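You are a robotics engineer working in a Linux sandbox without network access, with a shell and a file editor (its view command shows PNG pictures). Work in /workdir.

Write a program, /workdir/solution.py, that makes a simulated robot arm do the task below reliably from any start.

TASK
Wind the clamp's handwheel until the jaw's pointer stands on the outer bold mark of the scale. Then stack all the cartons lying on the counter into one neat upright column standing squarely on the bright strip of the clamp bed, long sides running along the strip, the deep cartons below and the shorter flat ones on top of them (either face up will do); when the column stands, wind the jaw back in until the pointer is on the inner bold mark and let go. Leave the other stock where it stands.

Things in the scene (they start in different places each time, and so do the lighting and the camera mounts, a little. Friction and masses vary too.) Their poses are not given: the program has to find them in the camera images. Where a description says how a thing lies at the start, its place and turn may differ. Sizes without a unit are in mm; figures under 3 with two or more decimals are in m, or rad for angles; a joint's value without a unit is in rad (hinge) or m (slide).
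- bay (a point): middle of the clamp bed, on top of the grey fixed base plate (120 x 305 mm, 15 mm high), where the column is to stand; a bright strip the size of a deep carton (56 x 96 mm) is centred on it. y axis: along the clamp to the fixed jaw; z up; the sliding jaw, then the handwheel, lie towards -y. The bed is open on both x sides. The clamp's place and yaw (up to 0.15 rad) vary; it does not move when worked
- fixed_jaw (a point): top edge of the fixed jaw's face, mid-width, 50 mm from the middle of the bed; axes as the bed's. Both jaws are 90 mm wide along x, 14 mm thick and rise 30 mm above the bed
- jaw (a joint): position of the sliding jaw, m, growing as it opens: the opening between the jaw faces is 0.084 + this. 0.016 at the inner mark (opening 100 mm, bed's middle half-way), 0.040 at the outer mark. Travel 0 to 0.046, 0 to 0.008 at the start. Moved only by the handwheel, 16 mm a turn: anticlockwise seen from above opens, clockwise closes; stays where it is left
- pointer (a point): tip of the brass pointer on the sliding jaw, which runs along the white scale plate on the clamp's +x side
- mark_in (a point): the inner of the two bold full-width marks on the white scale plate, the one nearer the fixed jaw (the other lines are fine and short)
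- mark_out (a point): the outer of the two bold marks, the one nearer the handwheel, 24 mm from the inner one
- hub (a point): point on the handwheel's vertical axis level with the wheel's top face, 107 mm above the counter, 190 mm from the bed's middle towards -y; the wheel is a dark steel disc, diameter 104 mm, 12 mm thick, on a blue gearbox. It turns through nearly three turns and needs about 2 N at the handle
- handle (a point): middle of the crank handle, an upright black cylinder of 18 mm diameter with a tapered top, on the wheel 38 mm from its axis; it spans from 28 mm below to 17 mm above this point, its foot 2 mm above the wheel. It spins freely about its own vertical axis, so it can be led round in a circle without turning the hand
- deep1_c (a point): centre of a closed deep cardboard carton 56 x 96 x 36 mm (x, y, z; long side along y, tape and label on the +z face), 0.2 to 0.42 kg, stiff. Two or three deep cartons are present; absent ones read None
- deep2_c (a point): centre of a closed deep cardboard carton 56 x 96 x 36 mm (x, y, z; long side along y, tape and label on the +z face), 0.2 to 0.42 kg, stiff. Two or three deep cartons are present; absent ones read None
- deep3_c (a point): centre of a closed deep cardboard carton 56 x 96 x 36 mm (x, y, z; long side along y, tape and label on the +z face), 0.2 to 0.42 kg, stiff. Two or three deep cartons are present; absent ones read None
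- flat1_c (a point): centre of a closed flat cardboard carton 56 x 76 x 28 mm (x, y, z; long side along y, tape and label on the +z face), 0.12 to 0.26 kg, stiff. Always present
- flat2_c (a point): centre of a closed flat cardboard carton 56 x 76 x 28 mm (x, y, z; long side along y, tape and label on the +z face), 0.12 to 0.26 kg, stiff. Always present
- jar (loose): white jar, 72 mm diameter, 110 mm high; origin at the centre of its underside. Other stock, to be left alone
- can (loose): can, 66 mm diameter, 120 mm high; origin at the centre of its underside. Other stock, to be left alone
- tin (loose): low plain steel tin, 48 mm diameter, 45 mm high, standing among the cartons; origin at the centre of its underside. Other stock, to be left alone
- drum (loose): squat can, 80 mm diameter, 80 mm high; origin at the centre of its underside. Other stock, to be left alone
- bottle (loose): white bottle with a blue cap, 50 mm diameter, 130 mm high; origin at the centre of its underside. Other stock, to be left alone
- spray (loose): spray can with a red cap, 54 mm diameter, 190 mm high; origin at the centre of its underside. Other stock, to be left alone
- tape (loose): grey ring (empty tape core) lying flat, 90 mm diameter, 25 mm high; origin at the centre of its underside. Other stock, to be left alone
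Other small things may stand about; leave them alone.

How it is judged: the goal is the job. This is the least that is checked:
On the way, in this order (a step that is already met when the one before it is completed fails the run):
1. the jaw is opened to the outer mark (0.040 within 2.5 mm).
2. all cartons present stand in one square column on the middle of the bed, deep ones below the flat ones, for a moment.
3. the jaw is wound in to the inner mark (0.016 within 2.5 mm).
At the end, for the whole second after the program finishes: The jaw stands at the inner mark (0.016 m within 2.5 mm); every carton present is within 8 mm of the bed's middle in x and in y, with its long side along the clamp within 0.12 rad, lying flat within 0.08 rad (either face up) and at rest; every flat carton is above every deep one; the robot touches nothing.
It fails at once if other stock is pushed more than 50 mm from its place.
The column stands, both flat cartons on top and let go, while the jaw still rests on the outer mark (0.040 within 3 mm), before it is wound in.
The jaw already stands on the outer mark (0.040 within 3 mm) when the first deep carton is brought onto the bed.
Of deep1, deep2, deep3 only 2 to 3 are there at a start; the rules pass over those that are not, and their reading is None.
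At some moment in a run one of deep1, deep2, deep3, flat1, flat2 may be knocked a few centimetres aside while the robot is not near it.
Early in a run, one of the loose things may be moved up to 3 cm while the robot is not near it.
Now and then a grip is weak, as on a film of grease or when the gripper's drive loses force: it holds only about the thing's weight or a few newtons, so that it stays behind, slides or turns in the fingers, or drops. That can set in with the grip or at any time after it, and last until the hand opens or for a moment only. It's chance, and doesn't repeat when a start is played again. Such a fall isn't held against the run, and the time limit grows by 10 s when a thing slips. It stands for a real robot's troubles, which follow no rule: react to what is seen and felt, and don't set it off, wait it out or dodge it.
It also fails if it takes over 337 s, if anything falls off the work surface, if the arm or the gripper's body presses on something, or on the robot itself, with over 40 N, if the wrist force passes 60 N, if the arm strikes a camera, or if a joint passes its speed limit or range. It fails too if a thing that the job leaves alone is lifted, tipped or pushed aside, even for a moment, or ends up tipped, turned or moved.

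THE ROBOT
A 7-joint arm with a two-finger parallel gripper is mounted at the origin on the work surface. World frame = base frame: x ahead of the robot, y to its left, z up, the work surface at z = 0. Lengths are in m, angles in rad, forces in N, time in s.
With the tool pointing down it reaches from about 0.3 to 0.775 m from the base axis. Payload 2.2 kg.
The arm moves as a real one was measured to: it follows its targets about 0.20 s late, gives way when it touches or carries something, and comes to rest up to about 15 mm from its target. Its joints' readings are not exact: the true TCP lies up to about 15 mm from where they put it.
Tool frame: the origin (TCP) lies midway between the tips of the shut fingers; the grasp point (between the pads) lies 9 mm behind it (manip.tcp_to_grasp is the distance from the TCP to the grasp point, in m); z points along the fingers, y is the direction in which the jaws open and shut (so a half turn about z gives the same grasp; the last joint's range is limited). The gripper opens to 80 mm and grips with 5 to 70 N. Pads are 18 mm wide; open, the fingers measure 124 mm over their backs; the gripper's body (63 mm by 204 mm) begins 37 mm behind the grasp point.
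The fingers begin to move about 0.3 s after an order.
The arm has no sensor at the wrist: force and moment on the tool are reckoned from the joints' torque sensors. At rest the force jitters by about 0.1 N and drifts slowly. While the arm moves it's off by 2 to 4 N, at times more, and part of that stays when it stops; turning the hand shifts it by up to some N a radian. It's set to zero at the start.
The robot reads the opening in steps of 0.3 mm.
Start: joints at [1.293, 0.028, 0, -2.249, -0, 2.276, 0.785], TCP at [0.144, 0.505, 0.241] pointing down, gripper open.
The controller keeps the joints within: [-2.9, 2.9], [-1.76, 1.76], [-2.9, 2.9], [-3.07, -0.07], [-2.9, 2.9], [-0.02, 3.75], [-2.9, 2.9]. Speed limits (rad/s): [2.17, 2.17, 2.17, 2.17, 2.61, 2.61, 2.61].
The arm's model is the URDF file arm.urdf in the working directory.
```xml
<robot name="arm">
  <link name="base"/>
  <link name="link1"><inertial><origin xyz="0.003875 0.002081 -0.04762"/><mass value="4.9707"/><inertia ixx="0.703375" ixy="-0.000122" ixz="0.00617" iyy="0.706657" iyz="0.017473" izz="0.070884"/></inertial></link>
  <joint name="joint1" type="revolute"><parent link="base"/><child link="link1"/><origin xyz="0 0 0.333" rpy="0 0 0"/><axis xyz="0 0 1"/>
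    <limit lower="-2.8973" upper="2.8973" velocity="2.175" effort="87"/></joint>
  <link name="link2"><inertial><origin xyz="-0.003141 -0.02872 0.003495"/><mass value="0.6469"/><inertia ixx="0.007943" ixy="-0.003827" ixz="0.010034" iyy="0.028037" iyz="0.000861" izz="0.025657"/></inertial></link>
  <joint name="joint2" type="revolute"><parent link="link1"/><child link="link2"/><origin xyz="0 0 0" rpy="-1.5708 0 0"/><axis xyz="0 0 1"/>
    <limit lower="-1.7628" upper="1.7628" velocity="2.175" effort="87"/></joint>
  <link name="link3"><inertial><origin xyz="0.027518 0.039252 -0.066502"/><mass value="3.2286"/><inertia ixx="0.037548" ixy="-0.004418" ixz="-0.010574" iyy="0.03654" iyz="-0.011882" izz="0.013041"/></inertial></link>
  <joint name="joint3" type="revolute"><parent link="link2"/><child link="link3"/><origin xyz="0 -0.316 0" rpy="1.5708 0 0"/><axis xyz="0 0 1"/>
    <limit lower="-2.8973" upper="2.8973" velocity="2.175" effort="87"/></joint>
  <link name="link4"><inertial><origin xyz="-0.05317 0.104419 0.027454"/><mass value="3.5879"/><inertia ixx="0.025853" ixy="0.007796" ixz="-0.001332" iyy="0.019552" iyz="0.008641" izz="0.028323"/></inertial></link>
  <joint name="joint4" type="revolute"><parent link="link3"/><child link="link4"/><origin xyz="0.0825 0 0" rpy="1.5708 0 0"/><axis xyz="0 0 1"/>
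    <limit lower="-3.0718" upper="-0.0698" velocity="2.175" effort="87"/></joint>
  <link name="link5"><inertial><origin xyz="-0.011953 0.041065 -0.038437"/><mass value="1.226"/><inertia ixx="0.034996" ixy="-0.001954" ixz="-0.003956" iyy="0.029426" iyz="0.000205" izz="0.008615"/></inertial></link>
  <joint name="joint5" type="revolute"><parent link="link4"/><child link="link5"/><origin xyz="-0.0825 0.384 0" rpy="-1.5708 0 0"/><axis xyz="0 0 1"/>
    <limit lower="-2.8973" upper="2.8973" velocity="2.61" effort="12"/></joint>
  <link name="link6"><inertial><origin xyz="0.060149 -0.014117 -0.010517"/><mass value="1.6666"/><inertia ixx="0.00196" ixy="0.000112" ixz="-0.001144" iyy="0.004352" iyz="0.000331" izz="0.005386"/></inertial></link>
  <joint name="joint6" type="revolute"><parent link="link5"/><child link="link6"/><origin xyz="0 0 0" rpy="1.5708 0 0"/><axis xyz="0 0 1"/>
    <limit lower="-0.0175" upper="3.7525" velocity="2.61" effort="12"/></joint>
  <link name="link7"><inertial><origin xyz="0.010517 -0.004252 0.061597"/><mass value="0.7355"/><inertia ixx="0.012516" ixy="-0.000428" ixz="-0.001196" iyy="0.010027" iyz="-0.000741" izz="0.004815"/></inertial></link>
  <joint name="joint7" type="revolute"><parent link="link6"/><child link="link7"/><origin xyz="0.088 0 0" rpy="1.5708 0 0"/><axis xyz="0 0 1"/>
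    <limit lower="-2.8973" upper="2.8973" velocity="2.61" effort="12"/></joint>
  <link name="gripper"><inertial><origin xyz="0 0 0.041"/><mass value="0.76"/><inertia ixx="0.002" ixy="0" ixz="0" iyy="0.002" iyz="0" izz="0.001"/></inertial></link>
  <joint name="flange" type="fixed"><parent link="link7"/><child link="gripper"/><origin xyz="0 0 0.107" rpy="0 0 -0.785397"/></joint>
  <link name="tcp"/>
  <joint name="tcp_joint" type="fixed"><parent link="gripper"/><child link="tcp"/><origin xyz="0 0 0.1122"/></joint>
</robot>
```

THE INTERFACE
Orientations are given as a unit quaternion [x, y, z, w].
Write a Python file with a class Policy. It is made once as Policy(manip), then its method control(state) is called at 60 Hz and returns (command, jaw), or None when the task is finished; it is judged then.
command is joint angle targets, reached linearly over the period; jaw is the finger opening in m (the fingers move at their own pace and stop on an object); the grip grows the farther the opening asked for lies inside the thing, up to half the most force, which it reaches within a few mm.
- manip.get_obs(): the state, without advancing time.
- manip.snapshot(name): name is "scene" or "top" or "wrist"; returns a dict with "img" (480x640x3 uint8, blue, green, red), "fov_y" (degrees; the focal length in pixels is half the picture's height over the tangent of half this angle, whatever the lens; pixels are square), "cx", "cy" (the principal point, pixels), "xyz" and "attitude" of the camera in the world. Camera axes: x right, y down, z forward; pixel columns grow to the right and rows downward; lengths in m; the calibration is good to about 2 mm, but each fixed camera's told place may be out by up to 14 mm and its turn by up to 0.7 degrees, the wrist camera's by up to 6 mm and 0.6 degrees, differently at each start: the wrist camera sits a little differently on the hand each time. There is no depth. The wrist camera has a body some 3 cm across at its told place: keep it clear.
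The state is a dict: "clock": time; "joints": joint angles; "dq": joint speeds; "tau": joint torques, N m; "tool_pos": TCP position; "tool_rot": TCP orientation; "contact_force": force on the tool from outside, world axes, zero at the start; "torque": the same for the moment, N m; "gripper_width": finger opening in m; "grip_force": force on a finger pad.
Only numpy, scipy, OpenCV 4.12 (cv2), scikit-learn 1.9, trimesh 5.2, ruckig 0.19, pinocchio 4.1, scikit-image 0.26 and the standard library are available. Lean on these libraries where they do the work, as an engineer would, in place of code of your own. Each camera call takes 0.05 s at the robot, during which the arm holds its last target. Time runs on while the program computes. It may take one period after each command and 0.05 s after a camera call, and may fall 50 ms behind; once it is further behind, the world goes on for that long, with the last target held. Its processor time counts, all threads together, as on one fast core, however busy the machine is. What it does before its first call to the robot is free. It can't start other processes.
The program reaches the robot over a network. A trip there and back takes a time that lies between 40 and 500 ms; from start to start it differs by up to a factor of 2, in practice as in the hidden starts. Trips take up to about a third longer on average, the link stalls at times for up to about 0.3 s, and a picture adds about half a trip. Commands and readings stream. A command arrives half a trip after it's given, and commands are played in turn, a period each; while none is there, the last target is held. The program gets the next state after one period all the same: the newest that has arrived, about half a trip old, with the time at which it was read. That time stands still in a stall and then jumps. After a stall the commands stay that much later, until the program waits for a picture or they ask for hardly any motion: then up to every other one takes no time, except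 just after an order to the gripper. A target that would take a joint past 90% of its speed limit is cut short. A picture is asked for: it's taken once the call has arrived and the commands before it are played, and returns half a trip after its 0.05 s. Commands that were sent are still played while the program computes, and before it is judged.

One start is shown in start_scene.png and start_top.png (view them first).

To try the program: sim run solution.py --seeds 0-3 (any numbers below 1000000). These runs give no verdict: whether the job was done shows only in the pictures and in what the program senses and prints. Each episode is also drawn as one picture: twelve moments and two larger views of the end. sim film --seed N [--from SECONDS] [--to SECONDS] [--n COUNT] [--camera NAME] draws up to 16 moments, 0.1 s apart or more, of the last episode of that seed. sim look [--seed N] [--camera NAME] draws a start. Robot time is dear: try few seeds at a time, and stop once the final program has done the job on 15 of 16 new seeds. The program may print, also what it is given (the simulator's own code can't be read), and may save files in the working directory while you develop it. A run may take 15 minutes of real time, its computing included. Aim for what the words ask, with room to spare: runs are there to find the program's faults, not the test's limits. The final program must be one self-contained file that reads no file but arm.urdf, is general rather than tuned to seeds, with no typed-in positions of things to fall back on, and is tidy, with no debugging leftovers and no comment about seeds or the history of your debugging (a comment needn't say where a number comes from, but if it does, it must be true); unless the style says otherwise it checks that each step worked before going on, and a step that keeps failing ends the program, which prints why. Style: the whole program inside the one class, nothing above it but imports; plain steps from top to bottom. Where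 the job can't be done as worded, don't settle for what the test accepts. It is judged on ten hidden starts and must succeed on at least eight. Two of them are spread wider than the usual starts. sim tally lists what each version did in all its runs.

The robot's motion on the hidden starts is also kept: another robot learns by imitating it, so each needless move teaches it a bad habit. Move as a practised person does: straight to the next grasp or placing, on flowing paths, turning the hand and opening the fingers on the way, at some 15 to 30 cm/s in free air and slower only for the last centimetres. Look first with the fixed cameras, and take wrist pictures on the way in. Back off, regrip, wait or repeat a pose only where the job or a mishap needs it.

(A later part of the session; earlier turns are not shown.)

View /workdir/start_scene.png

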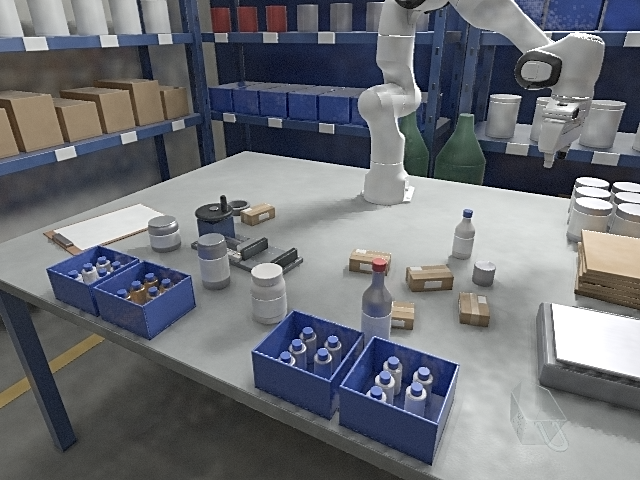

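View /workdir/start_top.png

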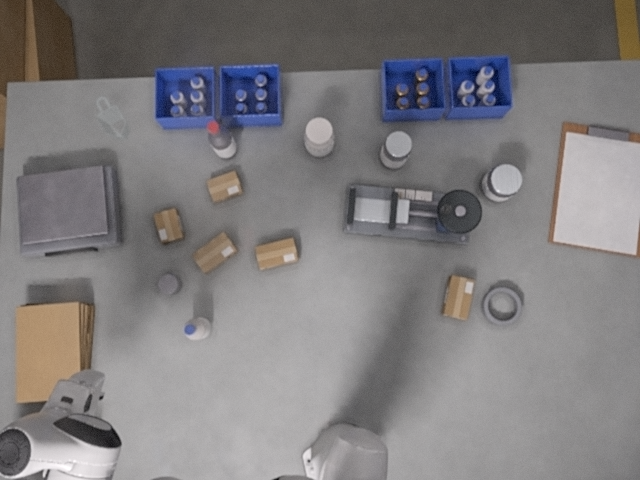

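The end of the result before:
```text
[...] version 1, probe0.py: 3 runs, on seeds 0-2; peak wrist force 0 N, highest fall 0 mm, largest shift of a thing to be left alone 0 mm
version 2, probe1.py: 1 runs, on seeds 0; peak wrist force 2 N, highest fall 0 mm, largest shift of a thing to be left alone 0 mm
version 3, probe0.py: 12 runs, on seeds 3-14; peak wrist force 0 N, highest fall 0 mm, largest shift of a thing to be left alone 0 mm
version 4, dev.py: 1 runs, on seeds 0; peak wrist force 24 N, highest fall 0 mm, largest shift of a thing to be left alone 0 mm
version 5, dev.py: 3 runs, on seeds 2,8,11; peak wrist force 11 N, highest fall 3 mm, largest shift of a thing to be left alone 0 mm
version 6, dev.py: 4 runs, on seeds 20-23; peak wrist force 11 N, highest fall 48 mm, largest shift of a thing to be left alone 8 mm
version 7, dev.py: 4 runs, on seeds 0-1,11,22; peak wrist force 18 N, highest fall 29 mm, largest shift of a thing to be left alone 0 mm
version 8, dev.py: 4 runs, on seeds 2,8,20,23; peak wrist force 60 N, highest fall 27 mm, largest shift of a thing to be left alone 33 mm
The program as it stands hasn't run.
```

```bash
cd /workdir && sed -n 1175,1230p solution.py; cat audit.py off.py
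```

```text
        search = (search, search, 0) if np.isscalar(search) else search
        frame, support = self.fit(picture, picture.card, outline, lambda _: frame, spread, search,
                                  learn_above)

        # A carton that is all but level, and not in the hand, rests squarely on something.
        axis = np.abs(frame.rotation[2]).argmax()
        up = frame.rotation[:, axis] * np.sign(frame.rotation[2, axis])
        if spread is not self.HELD and (picture.name == "top" or up[2] > np.cos(0.09)):
            level = pin.Quaternion.FromTwoVectors(up, np.array([0.0, 0, 1])).matrix()
            frame.rotation = level @ frame.rotation
            if picture.name == "top":
                frame.translation = np.r_[frame.translation[:2], size[axis] / 2]
        return frame, support

    def fit_blob(self, picture, blob, size, others, tumbled):
        """The frame and support of the carton that best explains a patch of cardboard colour.

        A carton that may have tumbled is tried on its side, on its end and aslant as well.
        """
        view = self.camera(picture).inverse()
        directions = self.circle(np.zeros(3), 1, 24)[:, :2].T
        extent = (blob @ directions).max(0)
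        ground = self.on_plane(picture, blob, 0.02)[:, :2].astype(np.float32)
        centre, (length, width), angle = cv2.minAreaRect(1000 * ground)
        yaw = np.radians(angle) + (np.pi / 2 if length < width else 0)
        starts = [(True, 0, 0, 0)]  # resting on the counter, roll, pitch, turn
        if tumbled:
            starts = [(True, roll, pitch, turn) for turn, (roll, pitch) in product(
                (0, np.pi / 2, 0.7, -0.7), [(0, 0), (np.pi / 2, 0), (0, np.pi / 2)])]
        if tumbled and picture.name == "wrist":
            starts += [(False, roll, pitch, 0) for roll, pitch in [
                (0, 0), (0.4, 0), (-0.4, 0), (0, 0.4), (0, -0.4), (1.2, 0), (-1.2, 0), (0, 1),
                (0, -1)]]
        best, most = (None, 0.0), 0.0
        for resting, roll, pitch, turn in starts:
            start = self.frame_of([*np.divide(centre, 1000), 0.02, roll, pitch, yaw + turn])
            free = np.array([1, 1, 1, not resting, not resting, 1])

            def frame_at(x):
                return pin.SE3(pin.exp3((x * free)[3:]) @ start.rotation, start.translation + x[:3])

            def misfit(x):
                corners = self.moved(frame_at(x), self.CORNERS * size)
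                return np.r_[(self.project(picture, view, corners) @ directions).max(0) - extent,
                             corners[:, 2].min() / (0.0001 if resting else 0.003), x[3:5] / 0.05]

            frame = frame_at(least_squares(misfit, np.zeros(6), x_scale=self.FREE, loss="soft_l1",
                                           f_scale=2, max_nfev=25, ftol=1e-3).x)
            frame, support = self.fit_box(picture, frame, size,
                                          self.LYING if resting else self.FREE, others, 0.004)
            # Only the clamp or the column can hold a carton clear of the counter.
            lowest = self.moved(frame, self.CORNERS * size)[:, 2].min()
            x, y, _ = np.abs(self.clamp_frame().actInv(frame.translation))
            ceiling = max(0.05, self.column_top() * (y < 0.06)) if x < 0.06 and y < 0.15 else 0.01
            merit = support + 0.1 * resting
            if -0.01 < lowest < ceiling + 0.005 and merit > most + 0.03:
import sys
from off import *
for seed in sys.argv[1:]:
    l,ps=load(f'data/r{seed}.pkl'); l=np.array(l); T=[d['st']['clock'] for d in ps]; best={}; 
    for i in range(3,len(ps)):
        p,pic,d=at(seed,i); k=(l[:,0]>T[i-1])&(l[:,0]<=T[i])
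        if not k.any(): continue
        for j,s in enumerate(p.stock):
            pts=np.vstack([p.circle(np.r_[s.xy,z],s.kind[0],30) for z in np.arange(s.kind[1],0,-.01)])
            c=np.array([p.clearance(r[None,7:13],pts,p.hand_boxes(r[22]))[0] for r in l[k][::2]]); best[j]=min(best.get(j,(1,0)),(c.min(),l[k][::2][c.argmin(),0]))
    tops=[i for i,d in enumerate(ps) if d['name']=='top']; p,_,_=at(seed,1); mv=[]
    for s in p.stock:
        u=p.project(p.first_top,p.camera(p.first_top).inverse(),np.r_[s.xy,s.kind[3]]).astype(int); r=int(s.kind[2]*450)+4; g=lambda i,m:cv2.resize(ps[i]['img'][u[1]-r-m:u[1]+r+m,u[0]-r-m:u[0]+r+m],None,fx=4,fy=4,interpolation=2); tr=[]
        for i in tops[1:]:
            _,v,_,loc=cv2.minMaxLoc(cv2.matchTemplate(g(i,16),g(0,0),cv2.TM_CCOEFF_NORMED))
            if v>.88: tr.append((round(T[i]),round(float(np.hypot(loc[0]-64,loc[1]-64)/4*2.3),1)))
        mv.append(None if not tr else (tr[-1][1],[t for t,x in tr if x>1.5][0]) if tr[-1][1]>1.5 else tr[-1][1])
    print(seed,'min clearance',{j:(round(float(c*1e3),1),round(float(t),1)) for j,(c,t) in best.items() if c<.011},'moved',mv)
from u import *
import time, solution, pinocchio as pin
class M:
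    tcp_to_grasp=.0088
    def __init__(s,d): s.d=d
    def snapshot(s,n): return s.d[n]
    def get_obs(s): return s.d['st']
class P(solution.Policy):
    def fit(s,pic,im,ol,*a,**k):
        r=super().fit(pic,im,ol,*a,**k); s.sup.append(round(float(r[1]),2)); s.last=(pic,im,ol,r[0]); return r
def mk(d):
    p=P(M(d)); p.sup=[]; p.state=d['st']; p.look_around(); return p
if __name__=='__main__':
  o=[];W=[]
  for i in range(15):
    d=load(f'data/s{i}.pkl'); t=time.process_time(); p=mk(d); print(i,'t%.2f'%(time.process_time()-t),p.sup,p.calibration[19:],p.calibration[7:13]*1e3,np.round([s.score for s in p.stock],2)); W.append(p.calibration[7:13])
    p.jaw=.04; p.handle_angle=np.pi
    for c in p.loose:
        t=time.process_time(); pl=p.plan_for(c); t=time.process_time()-t
        if pl is None: print('   PUSH none')
        elif pl.slide is not None: print('   PUSH',c.size,pl.pick,pl.slide[:2],pl.room)
        elif pl.roll or pl.room<.015 or abs(pl.pick[4])>.05 or np.linalg.norm((pl.pick[:3]-c.frame.translation)[:2])>.003: print('    ',c.size[0],pl.pick.round(3),'sh %.3f'%np.linalg.norm((pl.pick[:3]-c.frame.translation)[:2]),'room %.4f'%pl.room,pl.roll,pl.place is not None and 'place %.2f'%pl.place[5],'t%.2f'%t)
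    top=p.picture('top'); im=cv2.resize(d['top']['img'],None,fx=1.33,fy=1.33)
    for u in p.project(top,p.camera(top).inverse(),p.obstacles()): cv2.circle(im,tuple(np.round((u+.5)*1.33-.5).astype(int)),1,(0,255,0))
    o.append(cv2.resize(im[60:],(638,435),interpolation=3))
  print(np.mean(W,0)*1e3,np.std(W,0)*1e3)
  cv2.imwrite('m.png',np.vstack([np.hstack(o[3*r:3*r+3]) for r in range(5)]))
def draw(p,pic,im,ol,fr,z=6,half=35,base=None):
    u=p.project(pic,p.camera(pic).actInv(fr),ol[:,:3]); c=u.mean(0).astype(int)-half
    a=np.dstack([im*255]*3).astype(np.uint8) if base is None else base
    a=cv2.resize(a[c[1]:c[1]+2*half,c[0]:c[0]+2*half],(2*half*z,)*2,interpolation=0)
    for v in u: cv2.circle(a,tuple(((v-c+.5)*z).astype(int)),1,(0,0,255),-1)
    return a
def at(seed,i,cache={}):
    if seed not in cache: cache[seed]=load(f'data/r{seed}.pkl')[1]
    d=cache[seed][i]; p=P(M({d['name']:d,'st':d['st']})); p.sup=[]; p.state=d['st']; p.__dict__.update(pickle.loads(d['mem']))
    p.manip.d.setdefault('top',cache[seed][0]); p.first_top=p.picture('top')
    for c in p.loose+p.column: c.top=None
    return p,p.picture(d['name']),d
```

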